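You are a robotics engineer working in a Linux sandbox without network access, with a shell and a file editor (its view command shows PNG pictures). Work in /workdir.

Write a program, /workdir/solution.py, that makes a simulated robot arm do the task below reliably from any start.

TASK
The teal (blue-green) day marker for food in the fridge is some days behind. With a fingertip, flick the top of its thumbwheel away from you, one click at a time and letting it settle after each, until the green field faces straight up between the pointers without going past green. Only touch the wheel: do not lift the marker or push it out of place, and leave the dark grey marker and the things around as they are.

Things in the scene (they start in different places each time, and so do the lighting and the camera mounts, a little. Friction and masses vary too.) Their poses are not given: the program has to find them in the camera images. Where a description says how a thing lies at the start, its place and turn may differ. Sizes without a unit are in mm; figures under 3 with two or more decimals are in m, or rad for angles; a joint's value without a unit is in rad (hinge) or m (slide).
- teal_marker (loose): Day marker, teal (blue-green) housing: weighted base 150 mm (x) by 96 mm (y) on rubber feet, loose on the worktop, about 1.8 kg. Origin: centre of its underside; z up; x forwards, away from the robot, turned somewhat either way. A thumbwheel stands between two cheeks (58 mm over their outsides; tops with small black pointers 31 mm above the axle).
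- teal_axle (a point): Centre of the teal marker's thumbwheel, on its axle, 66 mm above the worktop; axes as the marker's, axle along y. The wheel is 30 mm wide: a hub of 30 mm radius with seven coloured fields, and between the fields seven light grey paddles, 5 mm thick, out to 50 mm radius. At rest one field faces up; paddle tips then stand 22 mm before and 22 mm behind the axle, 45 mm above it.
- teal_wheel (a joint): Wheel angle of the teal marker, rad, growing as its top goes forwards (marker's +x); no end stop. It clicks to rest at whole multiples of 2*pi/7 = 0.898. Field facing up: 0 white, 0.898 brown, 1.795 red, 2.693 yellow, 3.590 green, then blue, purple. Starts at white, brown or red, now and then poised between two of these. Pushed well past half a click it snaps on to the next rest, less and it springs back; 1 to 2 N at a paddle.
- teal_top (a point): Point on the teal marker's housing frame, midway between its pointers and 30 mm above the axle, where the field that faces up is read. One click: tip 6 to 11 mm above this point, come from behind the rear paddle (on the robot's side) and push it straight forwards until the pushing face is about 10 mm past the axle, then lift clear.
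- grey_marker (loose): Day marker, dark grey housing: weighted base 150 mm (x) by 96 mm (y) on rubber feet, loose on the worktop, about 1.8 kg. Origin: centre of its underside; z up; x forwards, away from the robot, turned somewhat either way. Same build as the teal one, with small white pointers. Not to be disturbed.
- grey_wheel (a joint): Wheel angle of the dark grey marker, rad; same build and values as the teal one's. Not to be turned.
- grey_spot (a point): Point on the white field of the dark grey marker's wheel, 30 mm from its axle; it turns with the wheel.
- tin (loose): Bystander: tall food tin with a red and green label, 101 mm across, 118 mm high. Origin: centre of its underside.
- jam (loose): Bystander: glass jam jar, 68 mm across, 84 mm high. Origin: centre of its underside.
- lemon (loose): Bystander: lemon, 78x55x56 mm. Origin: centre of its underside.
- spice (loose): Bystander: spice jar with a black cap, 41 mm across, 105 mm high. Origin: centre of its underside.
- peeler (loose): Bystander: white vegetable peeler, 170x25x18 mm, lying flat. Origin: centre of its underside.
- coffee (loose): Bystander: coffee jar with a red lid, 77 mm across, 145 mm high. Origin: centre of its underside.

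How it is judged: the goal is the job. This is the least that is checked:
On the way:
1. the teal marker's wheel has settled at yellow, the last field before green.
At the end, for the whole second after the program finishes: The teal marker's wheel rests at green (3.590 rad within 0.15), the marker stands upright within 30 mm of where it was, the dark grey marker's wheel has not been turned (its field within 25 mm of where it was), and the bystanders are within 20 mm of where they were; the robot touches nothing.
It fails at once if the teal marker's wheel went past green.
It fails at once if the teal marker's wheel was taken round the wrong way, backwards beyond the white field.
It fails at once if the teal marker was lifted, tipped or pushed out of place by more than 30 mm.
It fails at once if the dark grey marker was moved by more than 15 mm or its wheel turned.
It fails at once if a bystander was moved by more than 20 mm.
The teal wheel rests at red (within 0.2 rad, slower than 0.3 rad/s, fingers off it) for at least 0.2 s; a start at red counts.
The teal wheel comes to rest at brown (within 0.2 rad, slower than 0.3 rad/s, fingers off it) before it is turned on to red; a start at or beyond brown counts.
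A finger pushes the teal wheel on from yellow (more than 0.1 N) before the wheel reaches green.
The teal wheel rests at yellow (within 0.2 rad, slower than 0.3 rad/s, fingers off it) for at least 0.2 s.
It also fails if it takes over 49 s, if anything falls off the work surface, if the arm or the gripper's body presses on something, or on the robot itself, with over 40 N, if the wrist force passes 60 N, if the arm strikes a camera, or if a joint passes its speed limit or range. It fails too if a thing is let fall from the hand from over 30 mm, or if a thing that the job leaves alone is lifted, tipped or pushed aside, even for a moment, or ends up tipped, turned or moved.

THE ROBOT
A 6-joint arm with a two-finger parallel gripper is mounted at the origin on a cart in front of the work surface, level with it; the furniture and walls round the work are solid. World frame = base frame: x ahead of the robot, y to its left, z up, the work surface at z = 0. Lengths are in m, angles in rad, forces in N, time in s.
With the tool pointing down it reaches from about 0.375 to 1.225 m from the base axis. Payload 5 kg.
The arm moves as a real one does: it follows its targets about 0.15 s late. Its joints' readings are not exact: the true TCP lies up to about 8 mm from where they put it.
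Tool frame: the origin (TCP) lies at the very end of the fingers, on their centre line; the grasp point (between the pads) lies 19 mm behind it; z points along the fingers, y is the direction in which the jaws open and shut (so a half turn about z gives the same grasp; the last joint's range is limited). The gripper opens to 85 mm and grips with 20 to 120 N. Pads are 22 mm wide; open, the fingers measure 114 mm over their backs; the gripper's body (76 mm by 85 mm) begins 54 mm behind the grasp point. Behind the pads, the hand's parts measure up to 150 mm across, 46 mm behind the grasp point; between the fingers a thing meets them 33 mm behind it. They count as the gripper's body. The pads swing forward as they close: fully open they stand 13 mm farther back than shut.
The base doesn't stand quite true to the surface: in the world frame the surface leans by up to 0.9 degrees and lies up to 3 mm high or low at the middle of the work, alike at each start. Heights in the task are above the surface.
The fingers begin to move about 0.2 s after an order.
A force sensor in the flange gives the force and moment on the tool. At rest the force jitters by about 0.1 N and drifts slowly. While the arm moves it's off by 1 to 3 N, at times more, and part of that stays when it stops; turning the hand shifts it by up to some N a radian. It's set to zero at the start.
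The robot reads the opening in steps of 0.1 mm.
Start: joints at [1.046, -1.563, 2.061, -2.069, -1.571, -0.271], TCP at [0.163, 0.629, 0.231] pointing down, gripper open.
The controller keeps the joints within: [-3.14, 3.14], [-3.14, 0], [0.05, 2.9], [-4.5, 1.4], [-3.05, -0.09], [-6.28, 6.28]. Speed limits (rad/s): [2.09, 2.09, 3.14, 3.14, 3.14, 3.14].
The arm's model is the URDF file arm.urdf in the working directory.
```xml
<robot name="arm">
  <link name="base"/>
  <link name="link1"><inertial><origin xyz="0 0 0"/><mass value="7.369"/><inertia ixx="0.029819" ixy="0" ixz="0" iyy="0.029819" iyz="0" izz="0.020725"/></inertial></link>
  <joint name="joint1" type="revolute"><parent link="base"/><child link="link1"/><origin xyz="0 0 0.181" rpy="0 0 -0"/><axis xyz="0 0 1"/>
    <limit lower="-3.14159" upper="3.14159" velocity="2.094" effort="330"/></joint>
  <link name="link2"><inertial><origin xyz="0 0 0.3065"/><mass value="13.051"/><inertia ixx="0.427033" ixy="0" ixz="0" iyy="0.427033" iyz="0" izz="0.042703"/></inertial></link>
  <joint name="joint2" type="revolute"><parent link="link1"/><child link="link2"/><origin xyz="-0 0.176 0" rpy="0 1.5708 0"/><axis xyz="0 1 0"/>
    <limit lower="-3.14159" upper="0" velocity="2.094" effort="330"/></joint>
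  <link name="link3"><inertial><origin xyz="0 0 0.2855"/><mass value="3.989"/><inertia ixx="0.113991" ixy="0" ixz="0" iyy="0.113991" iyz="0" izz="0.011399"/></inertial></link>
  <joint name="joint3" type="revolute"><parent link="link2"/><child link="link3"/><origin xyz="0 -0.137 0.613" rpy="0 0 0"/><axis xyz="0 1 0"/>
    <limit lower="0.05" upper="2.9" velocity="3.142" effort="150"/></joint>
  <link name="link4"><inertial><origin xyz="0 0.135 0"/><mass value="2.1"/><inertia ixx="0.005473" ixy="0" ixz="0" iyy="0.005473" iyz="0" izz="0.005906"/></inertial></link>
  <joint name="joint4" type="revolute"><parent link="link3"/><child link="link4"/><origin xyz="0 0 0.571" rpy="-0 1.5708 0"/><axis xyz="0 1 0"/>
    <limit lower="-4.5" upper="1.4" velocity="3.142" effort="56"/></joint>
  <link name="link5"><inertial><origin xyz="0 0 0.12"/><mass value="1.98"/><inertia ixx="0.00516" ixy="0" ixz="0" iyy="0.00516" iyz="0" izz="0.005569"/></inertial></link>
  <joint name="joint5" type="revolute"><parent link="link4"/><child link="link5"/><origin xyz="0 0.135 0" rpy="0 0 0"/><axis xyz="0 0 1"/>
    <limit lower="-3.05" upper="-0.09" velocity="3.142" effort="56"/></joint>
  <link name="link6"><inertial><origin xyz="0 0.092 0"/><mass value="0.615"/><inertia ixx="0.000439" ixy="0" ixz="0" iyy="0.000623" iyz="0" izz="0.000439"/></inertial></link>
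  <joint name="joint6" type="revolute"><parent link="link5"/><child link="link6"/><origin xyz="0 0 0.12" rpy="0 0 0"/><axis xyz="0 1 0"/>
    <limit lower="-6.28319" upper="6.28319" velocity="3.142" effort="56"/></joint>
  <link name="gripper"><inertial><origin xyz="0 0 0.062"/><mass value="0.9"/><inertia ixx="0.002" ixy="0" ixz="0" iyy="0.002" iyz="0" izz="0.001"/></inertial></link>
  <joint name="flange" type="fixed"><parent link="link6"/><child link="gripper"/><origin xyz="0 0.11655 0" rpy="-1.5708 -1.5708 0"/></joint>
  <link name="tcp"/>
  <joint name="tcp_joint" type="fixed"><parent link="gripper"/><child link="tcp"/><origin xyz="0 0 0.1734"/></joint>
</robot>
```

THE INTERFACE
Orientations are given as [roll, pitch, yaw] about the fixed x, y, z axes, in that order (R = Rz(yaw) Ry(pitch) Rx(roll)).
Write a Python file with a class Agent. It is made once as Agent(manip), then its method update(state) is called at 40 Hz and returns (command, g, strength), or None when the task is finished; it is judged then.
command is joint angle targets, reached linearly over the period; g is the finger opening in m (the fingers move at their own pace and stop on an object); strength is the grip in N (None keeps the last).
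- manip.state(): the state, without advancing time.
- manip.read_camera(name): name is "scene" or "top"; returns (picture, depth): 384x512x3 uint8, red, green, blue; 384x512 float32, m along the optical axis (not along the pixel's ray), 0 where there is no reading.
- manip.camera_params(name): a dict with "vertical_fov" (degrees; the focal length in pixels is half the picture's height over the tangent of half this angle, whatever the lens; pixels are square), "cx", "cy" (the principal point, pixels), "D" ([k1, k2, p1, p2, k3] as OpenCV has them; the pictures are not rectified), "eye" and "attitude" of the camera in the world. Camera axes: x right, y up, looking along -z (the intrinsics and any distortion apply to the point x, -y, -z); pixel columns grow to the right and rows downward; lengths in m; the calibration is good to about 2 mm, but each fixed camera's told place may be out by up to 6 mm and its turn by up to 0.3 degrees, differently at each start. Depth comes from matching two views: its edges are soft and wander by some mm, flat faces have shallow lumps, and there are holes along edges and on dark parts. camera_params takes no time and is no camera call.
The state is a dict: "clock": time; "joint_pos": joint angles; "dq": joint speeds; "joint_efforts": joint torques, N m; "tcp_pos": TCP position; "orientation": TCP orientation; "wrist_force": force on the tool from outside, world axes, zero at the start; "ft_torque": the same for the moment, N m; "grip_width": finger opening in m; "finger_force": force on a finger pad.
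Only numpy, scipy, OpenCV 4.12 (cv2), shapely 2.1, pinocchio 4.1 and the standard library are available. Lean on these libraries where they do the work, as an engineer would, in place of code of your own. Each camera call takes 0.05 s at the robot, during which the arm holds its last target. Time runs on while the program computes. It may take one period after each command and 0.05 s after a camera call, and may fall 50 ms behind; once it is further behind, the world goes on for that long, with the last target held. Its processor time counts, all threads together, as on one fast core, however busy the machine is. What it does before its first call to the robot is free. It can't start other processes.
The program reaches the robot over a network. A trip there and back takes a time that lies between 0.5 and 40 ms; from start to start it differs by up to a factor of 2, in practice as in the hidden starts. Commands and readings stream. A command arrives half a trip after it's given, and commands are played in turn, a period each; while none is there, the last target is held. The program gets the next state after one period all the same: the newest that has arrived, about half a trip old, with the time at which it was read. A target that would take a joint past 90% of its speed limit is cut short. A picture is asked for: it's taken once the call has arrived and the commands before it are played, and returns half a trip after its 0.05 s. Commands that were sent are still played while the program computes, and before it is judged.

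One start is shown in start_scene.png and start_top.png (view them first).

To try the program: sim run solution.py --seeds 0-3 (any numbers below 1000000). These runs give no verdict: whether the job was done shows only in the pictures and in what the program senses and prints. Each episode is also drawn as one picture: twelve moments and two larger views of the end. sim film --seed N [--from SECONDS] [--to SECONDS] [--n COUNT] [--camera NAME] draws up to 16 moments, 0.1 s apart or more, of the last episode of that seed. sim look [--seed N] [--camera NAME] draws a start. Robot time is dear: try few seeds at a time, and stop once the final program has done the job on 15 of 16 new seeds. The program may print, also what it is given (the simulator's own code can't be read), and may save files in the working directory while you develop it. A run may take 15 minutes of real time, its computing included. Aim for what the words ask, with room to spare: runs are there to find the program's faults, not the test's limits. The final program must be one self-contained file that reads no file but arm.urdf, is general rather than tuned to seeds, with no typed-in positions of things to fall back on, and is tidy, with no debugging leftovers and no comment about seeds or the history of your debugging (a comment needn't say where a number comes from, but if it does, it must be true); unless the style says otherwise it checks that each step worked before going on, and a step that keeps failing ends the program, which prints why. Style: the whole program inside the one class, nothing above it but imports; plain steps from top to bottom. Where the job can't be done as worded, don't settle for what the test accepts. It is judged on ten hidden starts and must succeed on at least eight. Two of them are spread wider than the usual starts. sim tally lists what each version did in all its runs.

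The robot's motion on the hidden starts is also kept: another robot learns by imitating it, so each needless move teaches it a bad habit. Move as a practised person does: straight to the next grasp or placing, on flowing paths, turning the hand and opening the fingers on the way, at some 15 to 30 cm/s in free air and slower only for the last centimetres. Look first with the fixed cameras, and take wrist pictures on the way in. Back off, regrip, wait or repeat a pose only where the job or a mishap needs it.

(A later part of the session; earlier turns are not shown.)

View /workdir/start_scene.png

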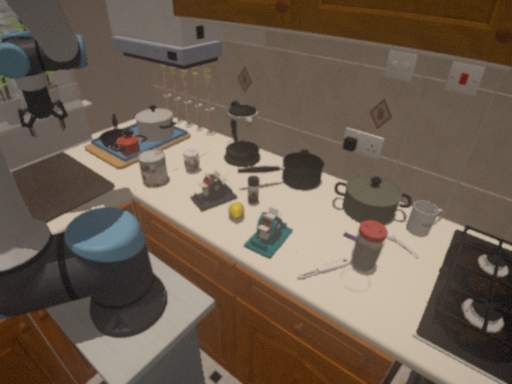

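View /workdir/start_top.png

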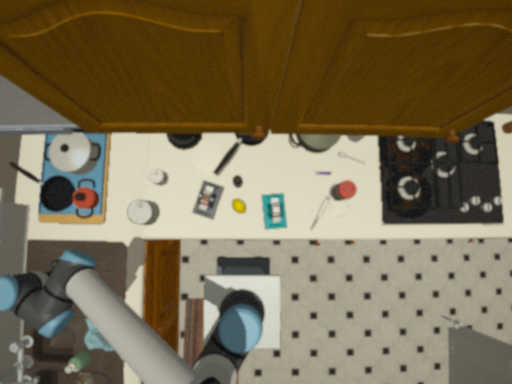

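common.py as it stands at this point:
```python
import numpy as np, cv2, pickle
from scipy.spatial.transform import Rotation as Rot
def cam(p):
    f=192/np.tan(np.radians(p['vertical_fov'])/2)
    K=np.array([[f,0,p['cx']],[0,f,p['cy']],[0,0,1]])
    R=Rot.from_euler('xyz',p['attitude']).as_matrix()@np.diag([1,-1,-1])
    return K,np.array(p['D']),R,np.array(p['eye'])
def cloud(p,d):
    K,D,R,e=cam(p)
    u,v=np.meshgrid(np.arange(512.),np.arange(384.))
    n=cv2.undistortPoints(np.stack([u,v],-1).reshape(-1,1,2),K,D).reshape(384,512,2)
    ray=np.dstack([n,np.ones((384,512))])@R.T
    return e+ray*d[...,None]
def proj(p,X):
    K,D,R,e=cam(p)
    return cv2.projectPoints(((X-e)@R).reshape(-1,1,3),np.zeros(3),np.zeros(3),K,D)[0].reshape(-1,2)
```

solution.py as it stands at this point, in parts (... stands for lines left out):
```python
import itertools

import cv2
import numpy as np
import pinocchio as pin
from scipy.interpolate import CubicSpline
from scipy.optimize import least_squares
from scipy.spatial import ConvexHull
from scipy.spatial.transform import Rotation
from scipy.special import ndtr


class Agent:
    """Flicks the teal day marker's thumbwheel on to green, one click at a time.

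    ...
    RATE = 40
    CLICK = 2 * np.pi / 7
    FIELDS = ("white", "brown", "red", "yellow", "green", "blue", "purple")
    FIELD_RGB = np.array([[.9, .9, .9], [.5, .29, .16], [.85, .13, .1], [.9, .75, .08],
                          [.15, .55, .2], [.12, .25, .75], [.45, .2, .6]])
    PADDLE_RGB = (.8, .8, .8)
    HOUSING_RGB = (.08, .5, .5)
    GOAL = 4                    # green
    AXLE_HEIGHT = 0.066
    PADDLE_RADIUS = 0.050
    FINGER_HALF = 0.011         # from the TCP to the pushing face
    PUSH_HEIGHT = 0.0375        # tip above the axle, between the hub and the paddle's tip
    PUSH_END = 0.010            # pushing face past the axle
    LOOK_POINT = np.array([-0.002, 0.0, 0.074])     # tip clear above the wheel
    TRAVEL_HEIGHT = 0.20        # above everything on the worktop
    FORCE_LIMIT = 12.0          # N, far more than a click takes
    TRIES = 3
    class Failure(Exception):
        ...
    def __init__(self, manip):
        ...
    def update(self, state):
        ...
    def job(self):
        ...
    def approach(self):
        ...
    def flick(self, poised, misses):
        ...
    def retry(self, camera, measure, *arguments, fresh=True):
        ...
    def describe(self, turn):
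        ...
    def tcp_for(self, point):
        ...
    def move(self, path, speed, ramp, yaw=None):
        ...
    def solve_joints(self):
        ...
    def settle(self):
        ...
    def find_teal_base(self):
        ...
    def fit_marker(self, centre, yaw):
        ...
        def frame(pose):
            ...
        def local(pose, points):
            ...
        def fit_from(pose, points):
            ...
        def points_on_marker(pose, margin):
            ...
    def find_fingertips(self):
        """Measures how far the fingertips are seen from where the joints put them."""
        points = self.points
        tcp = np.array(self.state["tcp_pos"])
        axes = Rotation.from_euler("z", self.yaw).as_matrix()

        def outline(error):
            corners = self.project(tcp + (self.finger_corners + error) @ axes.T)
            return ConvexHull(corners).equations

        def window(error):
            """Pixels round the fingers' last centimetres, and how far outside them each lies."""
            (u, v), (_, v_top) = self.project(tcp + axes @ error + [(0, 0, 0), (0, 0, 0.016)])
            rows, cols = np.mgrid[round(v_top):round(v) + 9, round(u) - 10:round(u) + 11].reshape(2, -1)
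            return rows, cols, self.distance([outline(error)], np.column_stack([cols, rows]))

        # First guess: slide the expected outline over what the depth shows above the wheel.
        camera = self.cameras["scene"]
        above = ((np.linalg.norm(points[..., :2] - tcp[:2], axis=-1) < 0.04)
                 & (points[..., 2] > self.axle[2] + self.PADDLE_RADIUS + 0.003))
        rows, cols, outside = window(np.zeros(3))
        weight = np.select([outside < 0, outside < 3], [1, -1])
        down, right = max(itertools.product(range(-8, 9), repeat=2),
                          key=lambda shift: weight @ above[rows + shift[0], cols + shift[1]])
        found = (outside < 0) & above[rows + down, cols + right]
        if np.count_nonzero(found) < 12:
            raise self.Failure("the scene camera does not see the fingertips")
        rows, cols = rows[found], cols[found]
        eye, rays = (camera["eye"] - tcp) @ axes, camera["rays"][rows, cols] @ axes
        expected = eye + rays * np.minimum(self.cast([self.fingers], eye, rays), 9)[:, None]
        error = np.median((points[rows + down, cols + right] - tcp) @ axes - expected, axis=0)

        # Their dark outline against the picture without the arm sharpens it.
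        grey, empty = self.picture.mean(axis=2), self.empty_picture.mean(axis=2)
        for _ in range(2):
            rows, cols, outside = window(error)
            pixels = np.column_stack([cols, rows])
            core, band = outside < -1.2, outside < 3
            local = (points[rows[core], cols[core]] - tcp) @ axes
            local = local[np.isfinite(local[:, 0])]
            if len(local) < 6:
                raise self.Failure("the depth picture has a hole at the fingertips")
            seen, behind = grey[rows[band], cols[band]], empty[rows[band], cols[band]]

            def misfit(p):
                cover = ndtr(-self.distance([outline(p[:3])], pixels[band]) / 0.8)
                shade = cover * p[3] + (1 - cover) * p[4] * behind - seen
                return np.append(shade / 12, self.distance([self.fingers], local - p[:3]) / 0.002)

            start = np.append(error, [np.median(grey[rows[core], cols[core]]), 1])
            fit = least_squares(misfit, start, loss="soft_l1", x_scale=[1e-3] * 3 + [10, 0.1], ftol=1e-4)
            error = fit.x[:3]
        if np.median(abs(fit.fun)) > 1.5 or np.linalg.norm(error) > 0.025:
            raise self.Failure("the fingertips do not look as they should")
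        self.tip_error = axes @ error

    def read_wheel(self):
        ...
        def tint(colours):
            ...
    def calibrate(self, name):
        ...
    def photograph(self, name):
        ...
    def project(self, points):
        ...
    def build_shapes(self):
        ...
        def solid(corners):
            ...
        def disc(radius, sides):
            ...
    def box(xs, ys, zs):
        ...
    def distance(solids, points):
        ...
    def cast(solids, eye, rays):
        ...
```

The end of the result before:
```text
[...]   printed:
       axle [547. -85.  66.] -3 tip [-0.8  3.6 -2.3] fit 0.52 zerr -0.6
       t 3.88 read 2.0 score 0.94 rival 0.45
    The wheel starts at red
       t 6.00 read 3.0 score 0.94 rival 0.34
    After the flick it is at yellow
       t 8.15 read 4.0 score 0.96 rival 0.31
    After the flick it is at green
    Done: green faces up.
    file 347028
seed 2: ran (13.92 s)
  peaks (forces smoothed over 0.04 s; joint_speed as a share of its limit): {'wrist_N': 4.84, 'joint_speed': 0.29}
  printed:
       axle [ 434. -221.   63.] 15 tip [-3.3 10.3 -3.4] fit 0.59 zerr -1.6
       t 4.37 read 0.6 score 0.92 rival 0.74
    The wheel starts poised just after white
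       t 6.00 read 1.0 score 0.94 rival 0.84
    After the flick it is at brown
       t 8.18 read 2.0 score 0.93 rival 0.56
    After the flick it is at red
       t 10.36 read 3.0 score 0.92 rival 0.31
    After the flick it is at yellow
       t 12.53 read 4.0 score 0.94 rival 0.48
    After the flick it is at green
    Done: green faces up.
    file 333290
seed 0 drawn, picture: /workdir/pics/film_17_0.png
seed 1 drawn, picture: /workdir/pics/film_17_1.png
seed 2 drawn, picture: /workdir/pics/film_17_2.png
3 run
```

```bash
cd /workdir; cat > tr.py <<'E'
from common import *
import sys
d=pickle.load(open(sys.argv[1],'rb'));g=d['geo'];L=d['log']
prev=0
for s in L:
    if not float(sys.argv[2])<s['clock']<float(sys.argv[3]):continue
    f=lambda p:np.round((p+g['tip_error']-g['axle'])@g['axes']*1e3,1)
    print('%.3f'%s['clock'],f(s['tcp_pos']),f(s['target']),np.round(s['wrist_force']@g['axes'],1))
E
python3 tr.py d3/r333290.pkl 9.9 12.7; sim film --seed 2 --from 10.8 --to 12.3 --n 16 --camera scene
```

View /workdir/pics/film_17_2.png

```text
9.908 [-1.5  0.1 38.9] [-1.4  0.  53.9] [-2.  -1.9 -1.8]
9.933 [-1.5  0.2 40.1] [-1.5  0.  57.6] [-2.2 -1.5 -1.7]
9.958 [-1.4  0.2 41.8] [-1.6 -0.  61.2] [-2.1 -1.9 -1.4]
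9.983 [-1.5  0.2 44. ] [-1.7  0.  64.8] [-2.  -1.  -0.8]
10.008 [-1.5  0.2 46.5] [-1.8 -0.  68. ] [-2.3  0.1  0.2]
10.033 [-1.5  0.1 49.4] [-1.9  0.  70.6] [-1.8  0.4  0.2]
10.058 [-1.6  0.1 52.5] [-2.  -0.  72.4] [-1.7 -1.   0.6]
10.083 [-1.6  0.  55.7] [-2.   0.  73.5] [-1.9 -1.1 -0.2]
10.108 [-1.6 -0.  59. ] [-2.   0.  73.9] [-1.9 -1.7 -0.1]
10.133 [-1.6 -0.1 62. ] [-2.  0. 74.] [-1.8 -1.9  0.6]
10.158 [-1.7 -0.2 64.8] [-2.  0. 74.] [-1.7 -0.3  1. ]
10.183 [-1.7 -0.2 67.2] [-2.  0. 74.] [-2.8 -1.7  0.7]
10.208 [-1.7 -0.3 69.1] [-2.  0. 74.] [-2.  -1.1  0.9]
10.233 [-1.7 -0.3 70.6] [-2.  0. 74.] [-2.6 -1.6  0.9]
10.258 [-1.8 -0.3 71.6] [-2.  0. 74.] [-2.2 -1.5  0.4]
10.283 [-1.8 -0.3 72.4] [-2.  0. 74.] [-1.6 -0.8  0.1]
10.308 [-1.8 -0.2 72.9] [-2.  0. 74.] [-1.2 -1.2 -0.2]
10.333 [-1.9 -0.2 73.3] [-2.  0. 74.] [-1.4 -0.9 -0.2]
10.358 [-1.9 -0.1 73.5] [-2.  0. 74.] [-1.5 -1.3 -0.2]
10.458 [-2.  -0.1 73.9] [-2.1 -0.  74. ] [-1.7 -1.1 -0.3]
10.483 [-2.  -0.1 73.9] [-2.5 -0.  73.9] [-1.9 -1.1 -0.6]
10.508 [-2. -0. 74.] [-3.6  0.  73.8] [-1.7 -1.  -0.3]
10.533 [-2. -0. 74.] [-5.4  0.  73.5] [-1.9 -1.1 -0.5]
10.558 [-2.1 -0.  74. ] [-8.1 -0.  73.1] [-1.4 -1.  -0.3]
10.583 [-2.3 -0.  74. ] [-11.3  -0.   72.6] [-0.9 -1.6 -0.5]
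10.608 [-2.7 -0.1 73.9] [-14.9  -0.   72. ] [-0.8 -1.4 -0.6]
10.633 [-3.5 -0.1 73.8] [-18.5   0.   71.2] [-0.3 -0.9 -1.2]
10.658 [-4.8 -0.1 73.7] [-22.1   0.   70.2] [ 0.8 -0.3 -0.3]
10.683 [-6.6 -0.1 73.4] [-25.6   0.   69.1] [ 0.1 -0.4 -0.5]
10.708 [-8.8 -0.1 73. ] [-29.    0.   67.7] [ 0.9 -0.1 -0. ]
10.733 [-11.4  -0.1  72.5] [-32.4   0.   66.1] [-1.2 -0.9 -0.2]
10.758 [-14.2  -0.1  71.9] [-35.6  -0.   64.3] [-0.7 -0.5 -0.1]
10.783 [-17.2  -0.2  71.2] [-38.5   0.   62.3] [-1.5 -0.9  0.3]
10.808 [-20.4  -0.2  70.3] [-40.9   0.   60.1] [-1.1 -1.   0.3]
10.833 [-23.6  -0.2  69.2] [-43.   -0.   57.8] [-2.3 -2.1  1. ]
10.858 [-26.8  -0.2  67.9] [-44.6   0.   55.4] [-2.1 -0.6  1.6]
10.883 [-29.9  -0.2  66.4] [-45.8  -0.   52.9] [-3.  -1.6  1. ]
10.908 [-32.8  -0.2  64.7] [-46.6   0.   50.3] [-2.2 -1.5  1.2]
10.933 [-35.5  -0.2  62.9] [-47.    0.   47.7] [-2.4 -1.1  0.6]
10.958 [-38.   -0.2  60.9] [-47.1  -0.   45.3] [-1.9 -1.6  1.6]
10.983 [-40.1  -0.2  58.7] [-46.8   0.   43.3] [-2.  -0.8  0.3]
11.008 [-41.8  -0.2  56.4] [-46.2  -0.   41.6] [-2.3 -1.5  1. ]
11.033 [-43.2  -0.1  54.1] [-45.4  -0.   40.2] [-2.6 -0.9  0.2]
11.058 [-44.3  -0.1  51.7] [-44.4   0.   39.3] [-2.6 -0.8  0.3]
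11.083 [-44.9  -0.1  49.5] [-43.2  -0.   38.5] [-2.6 -1.   0.7]
11.108 [-45.3  -0.1  47.4] [-41.8  -0.   38. ] [-3.5 -0.1  0.7]
11.133 [-45.3  -0.   45.5] [-40.2  -0.   37.7] [-2.5 -0.3 -0.6]
11.158 [-45.1   0.1  43.7] [-38.7   0.   37.5] [-2.  -0.5 -0.2]
11.183 [-44.6   0.1  42.3] [-37.2  -0.   37.4] [-2.4 -1.2 -0.3]
11.208 [-43.9   0.1  41.1] [-35.7   0.   37.4] [-2.3 -1.5  0.6]
11.233 [-43.    0.1  40.1] [-34.2   0.   37.4] [-2.7 -0.8 -0.2]
11.258 [-41.9   0.1  39.4] [-32.8   0.   37.4] [-1.6 -0.8 -0.2]
11.283 [-40.6   0.1  38.8] [-31.3   0.   37.5] [-2.7  0.1  0.9]
11.308 [-39.3   0.1  38.4] [-29.8  -0.   37.5] [-2.7 -1.5  0.2]
11.333 [-38.    0.1  38.1] [-28.4   0.   37.5] [-2.9 -1.3 -0.8]
11.358 [-36.6   0.1  37.9] [-26.9  -0.   37.5] [-2.7 -1.2 -0.6]
11.383 [-35.2   0.   37.8] [-25.4   0.   37.5] [-2.6 -1.8 -0.5]
11.408 [-33.7   0.   37.7] [-23.9  -0.   37.5] [-1.9 -1.3  0.8]
11.433 [-32.3   0.   37.6] [-22.4   0.   37.5] [-4.7 -0.   3.2]
11.458 [-30.9  -0.1  37.6] [-21.    0.   37.5] [-6.6 -0.2  5. ]
11.483 [-29.4  -0.1  37.7] [-19.5   0.   37.5] [-5.6 -1.   3.9]
11.508 [-28.   -0.2  37.7] [-18.   -0.   37.5] [-5.1 -0.9  3.3]
11.533 [-26.5  -0.2  37.7] [-16.5   0.   37.5] [-4.7 -0.9  2.7]
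11.558 [-25.   -0.2  37.7] [-15.   -0.   37.5] [-4.5 -0.9  2.6]
11.583 [-23.5  -0.2  37.7] [-13.6  -0.   37.5] [-3.7 -1.2  1. ]
11.608 [-22.   -0.2  37.6] [-12.1  -0.   37.5] [-4.2 -0.4  1.8]
11.633 [-20.5  -0.2  37.6] [-10.6  -0.   37.5] [-3.8 -0.6  1.3]
11.658 [-19.1  -0.2  37.6] [-9.1 -0.  37.5] [-3.4 -1.1  1.6]
11.683 [-17.6  -0.1  37.6] [-7.7 -0.  37.5] [-3.7 -1.5  1.1]
11.708 [-16.1  -0.1  37.6] [-6.2  0.  37.5] [-3.  -1.2  1.7]
11.733 [-14.6  -0.1  37.6] [-4.7 -0.  37.5] [-2.5 -0.3  1.1]
11.758 [-13.1  -0.1  37.6] [-3.4 -0.  37.5] [-1.8 -0.6  1.6]
11.783 [-11.7  -0.1  37.6] [-2.4  0.  37.5] [-2.4 -1.4  1.7]
11.808 [-10.2  -0.1  37.6] [-1.6 -0.  37.5] [-2.4 -1.6  1.6]
11.833 [-8.7 -0.1 37.6] [-1.2 -0.  37.5] [-2.5 -1.6  1.1]
11.858 [-7.3 -0.1 37.6] [-1.  -0.  37.5] [-2.3 -1.2  0.2]
11.883 [-6.  -0.1 37.6] [-1.   0.  37.5] [-2.  -1.9 -0.1]
11.908 [-4.9 -0.1 37.6] [-1.   0.  37.6] [-1.4 -0.9  0.3]
11.933 [-3.9 -0.1 37.6] [-1.  0. 38.] [-1.3 -0.7  0.6]
11.958 [-3.1 -0.1 37.6] [-1.   0.  39.1] [-1.2 -0.8  0.6]
11.983 [-2.5 -0.  37.6] [-1.1  0.  40.9] [-1.6 -0.5  0.6]
12.008 [-2.1 -0.  37.6] [-1.2  0.  43.5] [-1.5 -1.3  0.2]
12.033 [-1.8  0.  37.8] [-1.3  0.  46.7] [-1.1 -1.5 -0.5]
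12.058 [-1.6  0.1 38.2] [-1.3  0.  50.3] [-1.6 -1.3 -1.3]
12.083 [-1.5  0.1 38.9] [-1.4  0.  53.9] [-1.4 -0.9 -1.6]
12.108 [-1.5  0.2 40.1] [-1.5  0.  57.6] [-1.9 -0.4 -2.1]
12.133 [-1.4  0.2 41.8] [-1.6 -0.  61.2] [-1.2 -0.6 -2.4]
12.158 [-1.5  0.2 44. ] [-1.7  0.  64.8] [-1.6 -0.2 -1.4]
12.183 [-1.5  0.2 46.5] [-1.8 -0.  68. ] [-0.5 -0.6 -0.6]
12.208 [-1.5  0.1 49.4] [-1.9  0.  70.6] [-1.1 -2.2 -1.1]
12.233 [-1.6  0.1 52.5] [-2.  -0.  72.4] [-0.2 -2.2 -0.2]
12.258 [-1.6  0.  55.7] [-2.   0.  73.5] [-1.5 -1.9 -0.7]
12.283 [-1.6 -0.  59. ] [-2.   0.  73.9] [-1.9 -1.4  1. ]
12.308 [-1.7 -0.1 62. ] [-2.  0. 74.] [-1.1 -1.4  0.2]
12.333 [-1.7 -0.2 64.8] [-2.  0. 74.] [-0.8 -0.9  1.1]
12.358 [-1.7 -0.2 67.2] [-2.  0. 74.] [-1.3  0.1  1.5]
12.383 [-1.7 -0.3 69.1] [-2.  0. 74.] [-2.3 -0.7  1.3]
12.408 [-1.7 -0.3 70.6] [-2.  0. 74.] [-1.9 -0.7  0.7]
12.433 [-1.8 -0.3 71.6] [-2.  0. 74.] [-2.1 -1.1  0.5]
12.458 [-1.8 -0.3 72.4] [-2.  0. 74.] [-1.4 -1.4  0.6]
12.483 [-1.8 -0.2 72.9] [-2.  0. 74.] [-1.7 -1.5 -0.3]
12.508 [-1.9 -0.2 73.3] [-2.  0. 74.] [-1.5 -1.5 -0.1]
12.533 [-1.9 -0.1 73.5] [-2.  0. 74.] [-1.8 -1.2 -0.4]
picture: /workdir/pics/part_2_2.png
```

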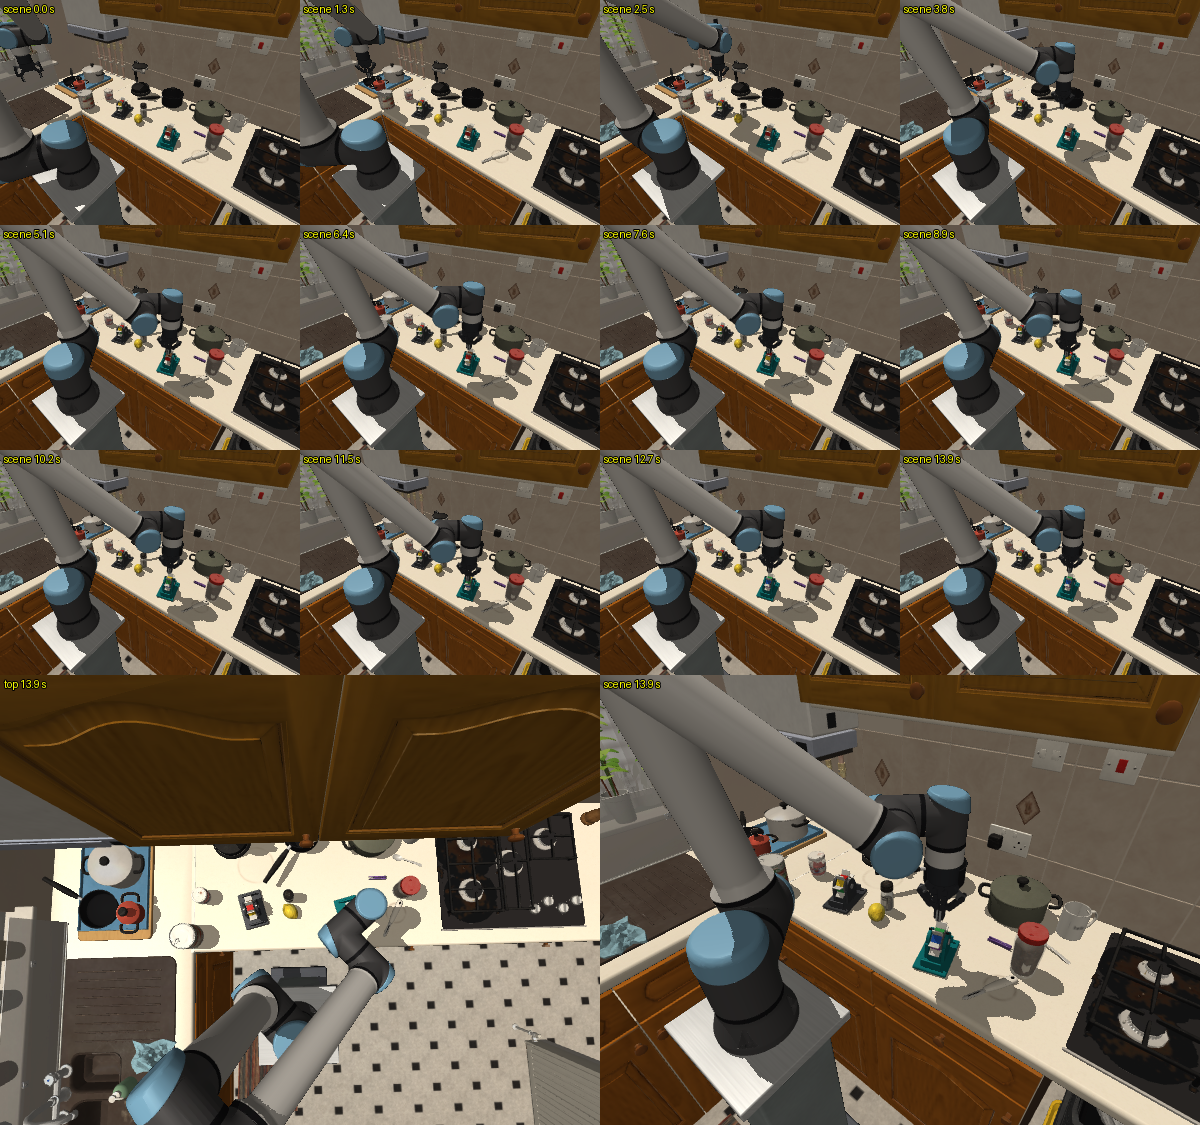

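```bash
cd /workdir; sim run dev.py --seeds 11-18 | grep -v -e drawn -e printed -e "After the"
```

```text
seed 11: ran (10.35 s, 0.05 s of it while the program computed)
  peaks (forces smoothed over 0.04 s; joint_speed as a share of its limit): {'wrist_N': 4.77, 'joint_speed': 0.27}
       axle [412. 262.  69.] 1 tip [-10.5   0.3  -5.5] fit 0.41 zerr 0.8
       t 2.50 read 1.0 score 0.94 rival 0.75
    The wheel starts at brown
       t 4.61 read 2.0 score 0.95 rival 0.46
       t 6.78 read 3.0 score 0.96 rival 0.35
       t 8.96 read 4.0 score 0.95 rival 0.22
    Done: green faces up.
    file 324556
seed 12: ran (9.17 s, 0.05 s of it while the program computed)
  peaks (forces smoothed over 0.04 s; joint_speed as a share of its limit): {'wrist_N': 4.94, 'joint_speed': 0.27}
       axle [512.  36.  69.] 3 tip [-4.3 -0.3 -0. ] fit 0.43 zerr -1.8
       t 3.42 read 2.0 score 0.93 rival 0.50
    The wheel starts at red
       t 5.58 read 3.0 score 0.89 rival 0.36
       t 7.77 read 4.0 score 0.92 rival 0.36
    Done: green faces up.
    file 328217
seed 13: ran (9.51 s, 0.05 s of it while the program computed)
  peaks (forces smoothed over 0.04 s; joint_speed as a share of its limit): {'wrist_N': 4.8, 'joint_speed': 0.33}
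       axle [410. -79.  71.] -3 tip [-5.2  1.7  0.2] fit 0.68 zerr 1.7
       t 3.78 read 2.0 score 0.96 rival 0.40
    The wheel starts at red
       t 5.92 read 3.0 score 0.95 rival 0.38
       t 8.11 read 4.0 score 0.95 rival 0.24
    Done: green faces up.
    file 347394
seed 14: ran (13.29 s, 0.05 s of it while the program computed)
  peaks (forces smoothed over 0.04 s; joint_speed as a share of its limit): {'wrist_N': 4.17, 'joint_speed': 0.28}
       axle [486. -48.  71.] -6 tip [-5.7  7.6  2.4] fit 0.93 zerr -0.6
       t 3.72 read 0.5 score 0.93 rival 0.66
    The wheel starts poised just after white
       t 5.35 read 1.0 score 0.98 rival 0.79
       t 7.53 read 2.0 score 0.96 rival 0.40
       t 9.72 read 3.0 score 0.95 rival 0.40
       t 11.90 read 4.0 score 0.97 rival 0.27
    Done: green faces up.
    file 323384
seed 15: ran (8.52 s)
  peaks (forces smoothed over 0.04 s; joint_speed as a share of its limit): {'wrist_N': 4.25, 'joint_speed': 0.28}
       axle [449. 163.  72.] -2 tip [-3.6 -1.4 -1.1] fit 0.43 zerr 0.5
       t 2.81 read 2.0 score 0.96 rival 0.41
    The wheel starts at red
       t 4.96 read 3.0 score 0.95 rival 0.39
       t 7.13 read 4.0 score 0.96 rival 0.27
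    Done: green faces up.
    file 327147
seed 16: ran (10.5 s)
  peaks (forces smoothed over 0.04 s; joint_speed as a share of its limit): {'wrist_N': 4.97, 'joint_speed': 0.27}
       axle [ 427. -298.   60.] 5 tip [ 2.3  8.1 -4.9] fit 0.73 zerr -1.7
       t 4.72 read 2.0 score 0.93 rival 0.45
    The wheel starts at red
       t 6.92 read 3.0 score 0.93 rival 0.34
       t 9.10 read 4.0 score 0.95 rival 0.44
    Done: green faces up.
    file 321082
seed 17: ran (12.73 s)
  peaks (forces smoothed over 0.04 s; joint_speed as a share of its limit): {'wrist_N': 4.51, 'joint_speed': 0.25}
       axle [501. 245.  73.] -8 tip [-7.4  3.3  0.3] fit 0.53 zerr -0.0
       t 2.67 read 0.0 score 0.94 rival 0.68
    The wheel starts at white
       t 4.79 read 0.9 score 0.96 rival 0.76
       t 6.97 read 1.9 score 0.93 rival 0.44
       t 9.16 read 2.9 score 0.95 rival 0.38
       t 11.34 read 3.9 score 0.93 rival 0.25
    Done: green faces up.
    file 344307
seed 18: ran (13.89 s)
  peaks (forces smoothed over 0.04 s; joint_speed as a share of its limit): {'wrist_N': 4.89, 'joint_speed': 0.27}
       axle [ 520. -116.   66.] -25 tip [-1.6  1.1 -2.2] fit 0.50 zerr -0.8
       t 3.96 read 0.0 score 0.91 rival 0.66
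    The wheel starts at white
       t 6.08 read 1.0 score 0.95 rival 0.80
       t 8.22 read 2.0 score 0.92 rival 0.44
       t 10.37 read 3.0 score 0.96 rival 0.51
       t 12.51 read 4.0 score 0.97 rival 0.18
    Done: green faces up.
    file 318140
8 run
```

```bash
cd /workdir; cat > st.py <<'E'
from common import *
import glob,solution,sys
class M:
    def camera_params(s,n): return s.p[n]
    def read_camera(s,n): return s.im
rng=np.random.default_rng(0);tiles=[]
for f in sorted(glob.glob('d3/*.pkl')):
    d=pickle.load(open(f,'rb'));m=M();m.p=d['p'];a=solution.Agent(m);P=d['pics']
    def ph(i): m.im=P[i][1:3];a.photograph(P[i][0]);a.state=dict(P[i][3])
    ph(0);c,y=a.find_teal_base();ph(1);a.fit_marker(c,y);a.empty_picture=a.picture;ax=a.axle.copy();dm=[]
    for k in range(8):
        try:a.fit_marker(c+rng.uniform(-.008,.008,2),y+rng.uniform(-.06,.06));dm.append(np.linalg.norm(a.axle-ax))
        except a.Failure: dm.append(.099)
    a.fit_marker(c,y)
    ph(2);a.yaw=a.state['orientation'][2];a.find_fingertips();t0=a.state['tcp_pos'].copy();true=t0+a.tip_error;e=[]
    for k in range(15):
        v=rng.normal(size=3);a.state['tcp_pos']=true+v/np.linalg.norm(v)*.017
        try:a.find_fingertips();e.append(np.linalg.norm(a.state['tcp_pos']+a.tip_error-true))
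        except a.Failure:e.append(.099)
    oth=[]
    for i in range(3,len(P)):
        ph(i);a.find_fingertips();oth.append(a.tip_error-d['geo']['tip_error'])
    base=[]
    for i in range(2,len(P)): ph(i);base.append(a.read_wheel())
    bad=0;n=0
    for k in range(6):
        v=rng.normal(size=2);a.axle=ax+np.r_[v/np.linalg.norm(v)*.003,0]
        for i in range(2,len(P)):
            ph(i);n+=1
            try:bad+=a.read_wheel()!=base[i-2]
            except a.Failure:bad+=.01
    print(f,'marker %.1f'%(max(dm)*1e3),'tip',np.round(np.sort(e)[-3:]*1e3,1),'repeat',np.round(np.abs(oth).max(0)*1e3,1),base,'wheel bad',bad,'/',n)
    u,v=a.project(ax[None])[0].astype(int)
    tiles.append(cv2.vconcat([cv2.resize(P[i][1][v-40:v+25,u-25:u+25,::-1],None,fx=6,fy=6,interpolation=cv2.INTER_CUBIC) for i in (2,-1)]))
tiles+=[tiles[0]*0]*(-len(tiles)%6)
cv2.imwrite('z.png',cv2.vconcat([cv2.hconcat(tiles[i:i+6]) for i in range(0,len(tiles),6)]))
E
OMP_NUM_THREADS=1 python3 st.py
```

View /workdir/z.png

```text
d3/r318140.pkl marker 0.7 tip [0.1 0.1 0.2] repeat [0.9 0.5 0.5] [0.0, 1.0, 2.0, 3.0, 4.0] wheel bad 0 / 30
d3/r321082.pkl marker 0.1 tip [0. 0. 0.] repeat [1.1 0.6 1.4] [2.0, 3.0, 4.0] wheel bad 0 / 18
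Traceback (most recent call last):
  File "/workdir/st.py", line 22, in <module>
    ph(i);a.find_fingertips();oth.append(a.tip_error-d['geo']['tip_error'])
          ~~~~~~~~~~~~~~~~~^^
  File "/workdir/solution.py", line 330, in find_fingertips
    raise self.Failure("the fingertips do not look as they should")
solution.Agent.Failure: the fingertips do not look as they should
```

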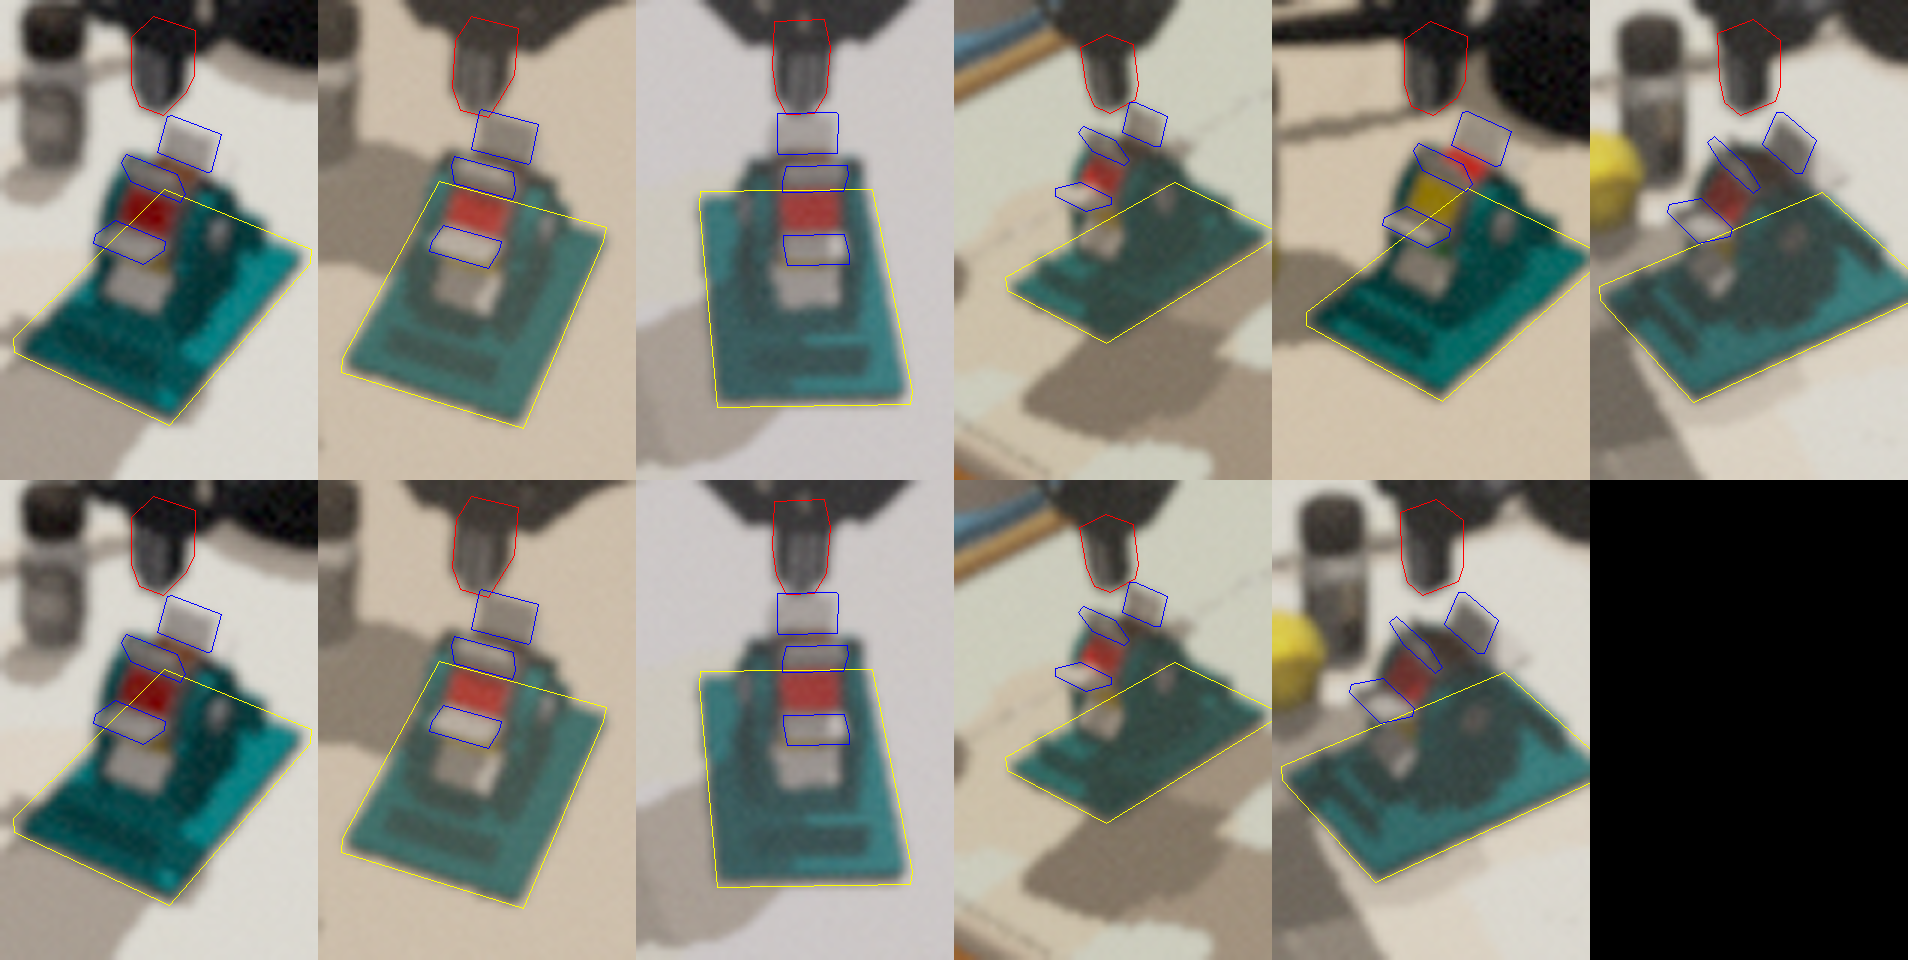

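```bash
cd /workdir; python3 - <<'E'
s=open('st.py').read()
s=s.replace("        ph(i);a.find_fingertips();oth.append(a.tip_error-d['geo']['tip_error'])","""        ph(i)
        try:a.find_fingertips();oth.append(a.tip_error-d['geo']['tip_error'])
        except a.Failure:oth.append(np.ones(3)*.099)""").replace("for i in (2,-1)","for i in (1,2,-1)").replace("fx=6,fy=6","fx=5,fy=5")
open('st.py','w').write(s)
E
OMP_NUM_THREADS=1 python3 st.py
```

View /workdir/z.png

```text
d3/r318140.pkl marker 0.7 tip [0.1 0.1 0.2] repeat [0.9 0.5 0.5] [0.0, 1.0, 2.0, 3.0, 4.0] wheel bad 0 / 30
d3/r321082.pkl marker 0.1 tip [0. 0. 0.] repeat [1.1 0.6 1.4] [2.0, 3.0, 4.0] wheel bad 0 / 18
d3/r323384.pkl marker 0.3 tip [1.3 1.4 1.4] repeat [99. 99. 99.] [0.5, 1.0, 2.0, 3.0, 4.0] wheel bad 0 / 30
d3/r324556.pkl marker 0.2 tip [0.  0.  0.1] repeat [2.7 4.  3.6] [1.0, 2.0, 3.0, 4.0] wheel bad 0 / 24
d3/r327147.pkl marker 0.1 tip [0.  0.  0.1] repeat [1.2 1.5 0.7] [2.0, 3.0, 4.0] wheel bad 0 / 18
d3/r328217.pkl marker 0.2 tip [0.  0.2 0.7] repeat [0.2 0.2 0.5] [2.0, 3.0, 4.0] wheel bad 0 / 18
d3/r333290.pkl marker 0.1 tip [0.1 0.1 0.1] repeat [0.7 0.6 2. ] [0.5, 1.0, 2.0, 3.0, 4.0] wheel bad 0 / 30
d3/r344307.pkl marker 0.2 tip [0. 0. 0.] repeat [1.9 2.1 0.6] [0.0, 1.0, 2.0, 3.0, 4.0] wheel bad 0 / 30
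d3/r347028.pkl marker 0.6 tip [0.1 0.1 0.1] repeat [1.1 0.2 1.5] [2.0, 3.0, 4.0] wheel bad 0 / 18
d3/r347250.pkl marker 0.3 tip [0.5 0.5 0.5] repeat [2.3 1.  1.6] [2.0, 3.0, 4.0] wheel bad 0 / 18
d3/r347394.pkl marker 0.4 tip [0.  0.1 0.3] repeat [1.5 2.3 1.7] [2.0, 3.0, 4.0] wheel bad 0 / 18
```

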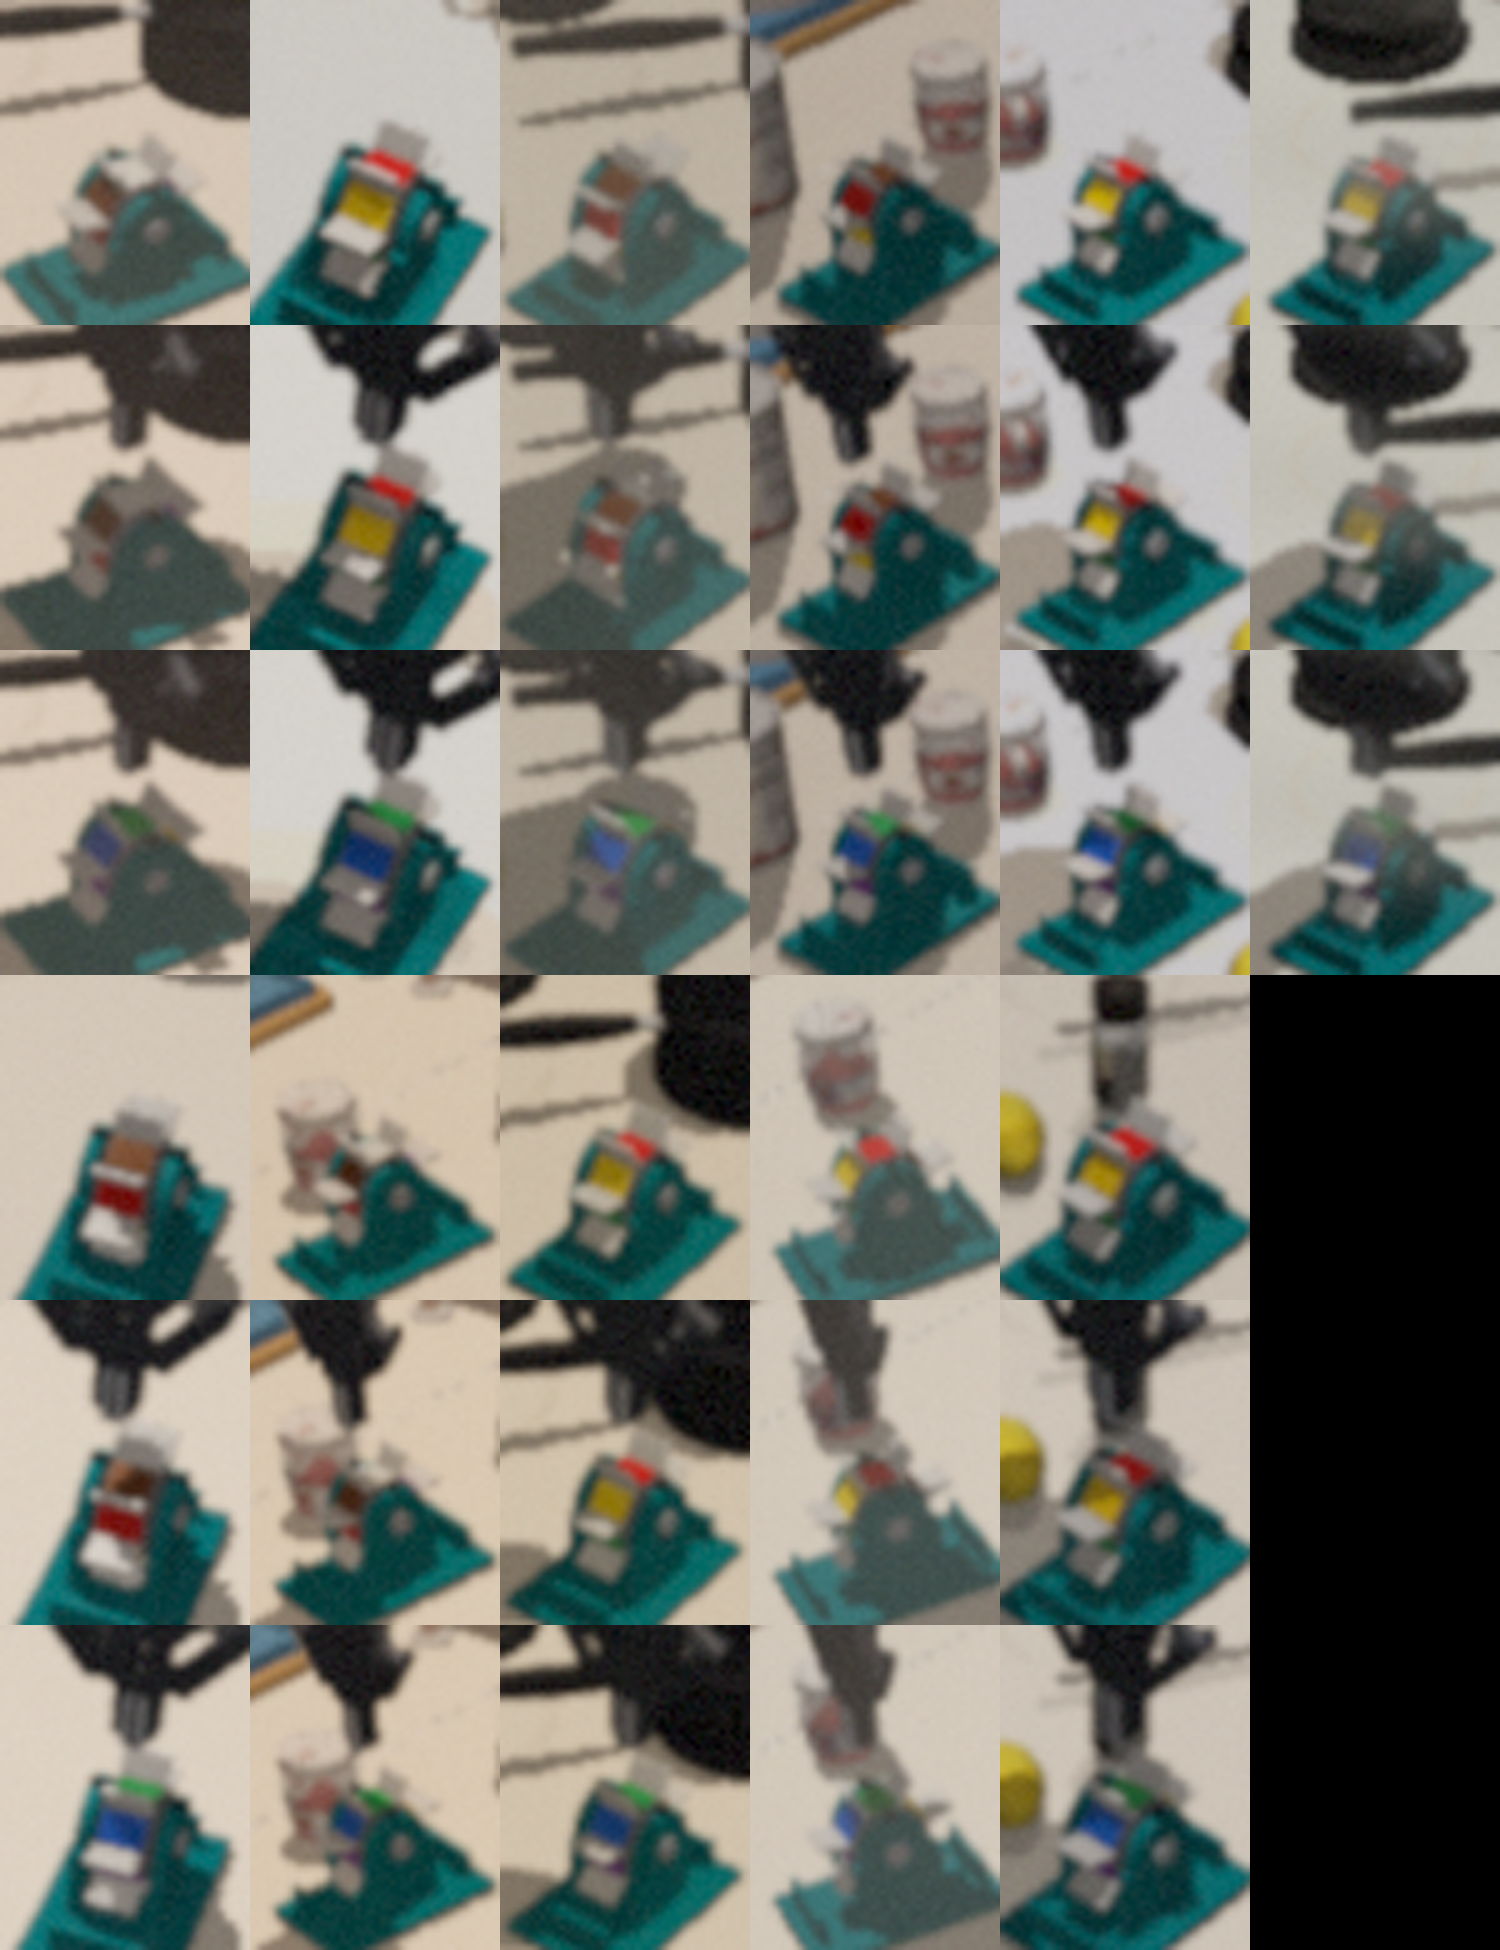

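```bash
cd /workdir; cp solution.py v1sol.py; python3 - <<'E'
s=open('solution.py').read()
def cut(a,b,new):
    global s
    i=s.index(a);j=s.index(b,i);s=s[:i]+new+s[j:]
cut("        # Their dark outline","        if np.median(abs(fit.fun)) > 1.5",'''        # Fit their dark outline, their outline in depth and their range together. What lies
        # behind them is the picture without the arm, shaded as it is just beside them.
        grey, empty = self.picture.mean(axis=2), self.empty_picture.mean(axis=2)
        for _ in range(2):
            rows, cols, outside = window(error)
            pixels = np.column_stack([cols, rows])
            core, band, beside = outside < -1.2, outside < 3, outside > 2
            nearness = np.exp(-cdist(pixels[band], pixels[beside], "sqeuclidean") / (2 * self.SG ** 2))
            shading = (nearness @ grey[rows, cols][beside]) / (nearness @ empty[rows, cols][beside])
            seen, behind = grey[rows, cols][band], empty[rows, cols][band] * shading
            local = (points[rows, cols] - tcp) @ axes
            has_depth = np.isfinite(local[:, 0])
            local = local[core & has_depth]
            if len(local) < 6:
                raise self.Failure("the depth picture has a hole at the fingertips")

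            def misfit(p):
                cover = ndtr(-self.distance([outline(p[:3])], pixels[band]) / self.BL)
                return np.concatenate([
                    (cover * p[3] + (1 - cover) * behind - seen) / 12,
                    (cover - above[rows, cols][band])[has_depth[band]] * self.WD,
                    self.distance([self.fingers], local - p[:3]) / 0.002])

            start = np.append(error, np.median(grey[rows, cols][core]))
            fit = least_squares(misfit, start, loss="soft_l1", x_scale=[1e-3] * 3 + [10], ftol=1e-4)
            error = fit.x[:3]
        self.q = np.median(abs(fit.fun))
''')
s=s.replace("from scipy.spatial.transform","from scipy.spatial.distance import cdist\nfrom scipy.spatial.transform")
s=s.replace("    TRIES = 3\n","    TRIES = 3\n    SG=2;BL=.8;WD=1.5\n")
open('solution.py','w').write(s)
E
cat > ev.py <<'E'
from common import *
import glob,solution,v1sol,sys
class M:
    def camera_params(s,n): return s.p[n]
    def read_camera(s,n): return s.im
D=[]
for f in sorted(glob.glob('d3/*.pkl')):
    d=pickle.load(open(f,'rb'));D.append((d['p'],d['pics']))
for f in sorted(glob.glob('d2/*.pkl')):
    d=pickle.load(open(f,'rb'));p=d['pics'];D.append((d['info'],[('top',*p[0]['top'],p[0]['st']),('scene',*p[0]['scene'],p[0]['st'])]+[('scene',*x['scene'],x['st']) for x in p if x['tag']=='over']))
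def ev(mod,verbose=False,**kw):
    E=[];Q=[];XY=[]
    for p,P in D:
        m=M();m.p=p;a=mod.Agent(m);a.__dict__.update(kw);a.q=0
        def ph(i): m.im=P[i][1:3];a.photograph(P[i][0]);a.state=dict(P[i][3])
        ph(0);c,y=a.find_teal_base();ph(1);a.fit_marker(c,y);a.empty_picture=a.picture;e=[];T=[]
        for i in range(2,len(P)):
            ph(i);a.yaw=a.state['orientation'][2]
            try:a.find_fingertips()
            except a.Failure: e.append(np.nan);continue
            e.append(1e3*(a.axle[2]-.066-a.tip_error[2]-.0042-.012*a.axle[1]));Q.append(a.q);T.append(a.tip_error)
        if verbose:print(np.round(a.axle*1e3),np.round(e,1))
        E+=e;XY+=list(np.array(T)-np.mean(T,0))
    print(mod.__name__,kw,'mean %.2f sd %.2f max %.1f fails %d qmax %.2f'%(np.nanmean(E),np.nanstd(E),np.nanmax(np.abs(E)),np.isnan(E).sum(),max(Q)),np.round(np.std(XY,0)*1e3,2))
if __name__=='__main__':
  ev(v1sol,True);ev(solution,True)
  for kw in [dict(WD=0),dict(WD=3),dict(BL=1.0),dict(SG=3),dict(SG=1.3)]:ev(solution,**kw)
E
OMP_NUM_THREADS=1 python3 ev.py
```

```text
[ 520. -116.   66.] [-0.8 -1.2 -0.3 -0.8 -0.5]
[ 427. -298.   60.] [-1.7 -3.  -3.1]
[486. -48.  71.] [-0.6  1.4  4.  22.8  nan]
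[412. 262.  69.] [ 0.8 -1.8 -1.9 -2.7]
[449. 163.  72.] [0.5 0.2 1.3]
[512.  36.  69.] [-1.8 -2.2 -2.3]
[ 434. -221.   63.] [-1.6 -0.3  0.4 -0.5 -0.2]
[501. 245.  73.] [-0.  -0.   0.5 -0.4  0.6]
[547. -85.  66.] [-0.6 -2.  -2.1]
[408. 168.  75.] [-1.1 -2.  -2.7]
[410. -79.  71.] [1.7 2.9 3.3]
[ 475. -112.   72.] [-0.5  0.6]
[ 465. -183.   71.] [0.4 0. ]
[ 492. -197.   71.] [-1.  -0.2]
[494. 314.  74.] [-0.2 -0.1]
[547. -84.  66.] [-1.2]
[467. -97.  66.] [0.1 0.1]
v1sol {} mean -0.00 sd 3.52 max 22.8 fails 1 qmax 0.00 [0.67 0.74 2.65]
[ 520. -116.   66.] [-1.2 -1.6 -0.7 -1.2 -0.9]
[ 427. -298.   60.] [-1.5 -3.1 -3. ]
[486. -48.  71.] [-2.4 -2.6  0.4 -2.4 -2.5]
[412. 262.  69.] [ 0.1 -1.8 -1.9 -2.8]
[449. 163.  72.] [ 0.3 -0.1  1.3]
[512.  36.  69.] [-1.9 -2.5 -2.4]
[ 434. -221.   63.] [-1.1  0.6  1.3  0.3  0.8]
[501. 245.  73.] [-0.1 -0.2  0.3 -0.4  0.4]
[547. -85.  66.] [-0.1 -1.3 -1.6]
[408. 168.  75.] [-0.8 -2.3 -2.9]
[410. -79.  71.] [ 1.2 -0.2 -0. ]
[ 475. -112.   72.] [-0.4  0.7]
[ 465. -183.   71.] [0.6 0.2]
[ 492. -197.   71.] [-0.6  0.1]
[494. 314.  74.] [-1.4 -1.6]
[547. -84.  66.] [-1.1]
[467. -97.  66.] [-0.3 -0.2]
solution {} mean -0.83 sd 1.22 max 3.1 fails 0 qmax 0.42 [0.61 0.57 0.67]
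solution {'WD': 0} mean -1.06 sd 1.41 max 4.6 fails 0 qmax 0.31 [0.62 0.56 0.79]
solution {'WD': 3} mean -0.74 sd 1.14 max 3.0 fails 0 qmax 0.47 [0.59 0.55 0.6 ]
solution {'BL': 1.0} mean -1.27 sd 1.16 max 3.4 fails 0 qmax 0.39 [0.61 0.56 0.61]
solution {'SG': 3} mean -0.85 sd 1.26 max 3.1 fails 0 qmax 0.42 [0.62 0.57 0.69]
solution {'SG': 1.3} mean -0.82 sd 1.17 max 3.1 fails 0 qmax 0.37 [0.61 0.57 0.64]
```

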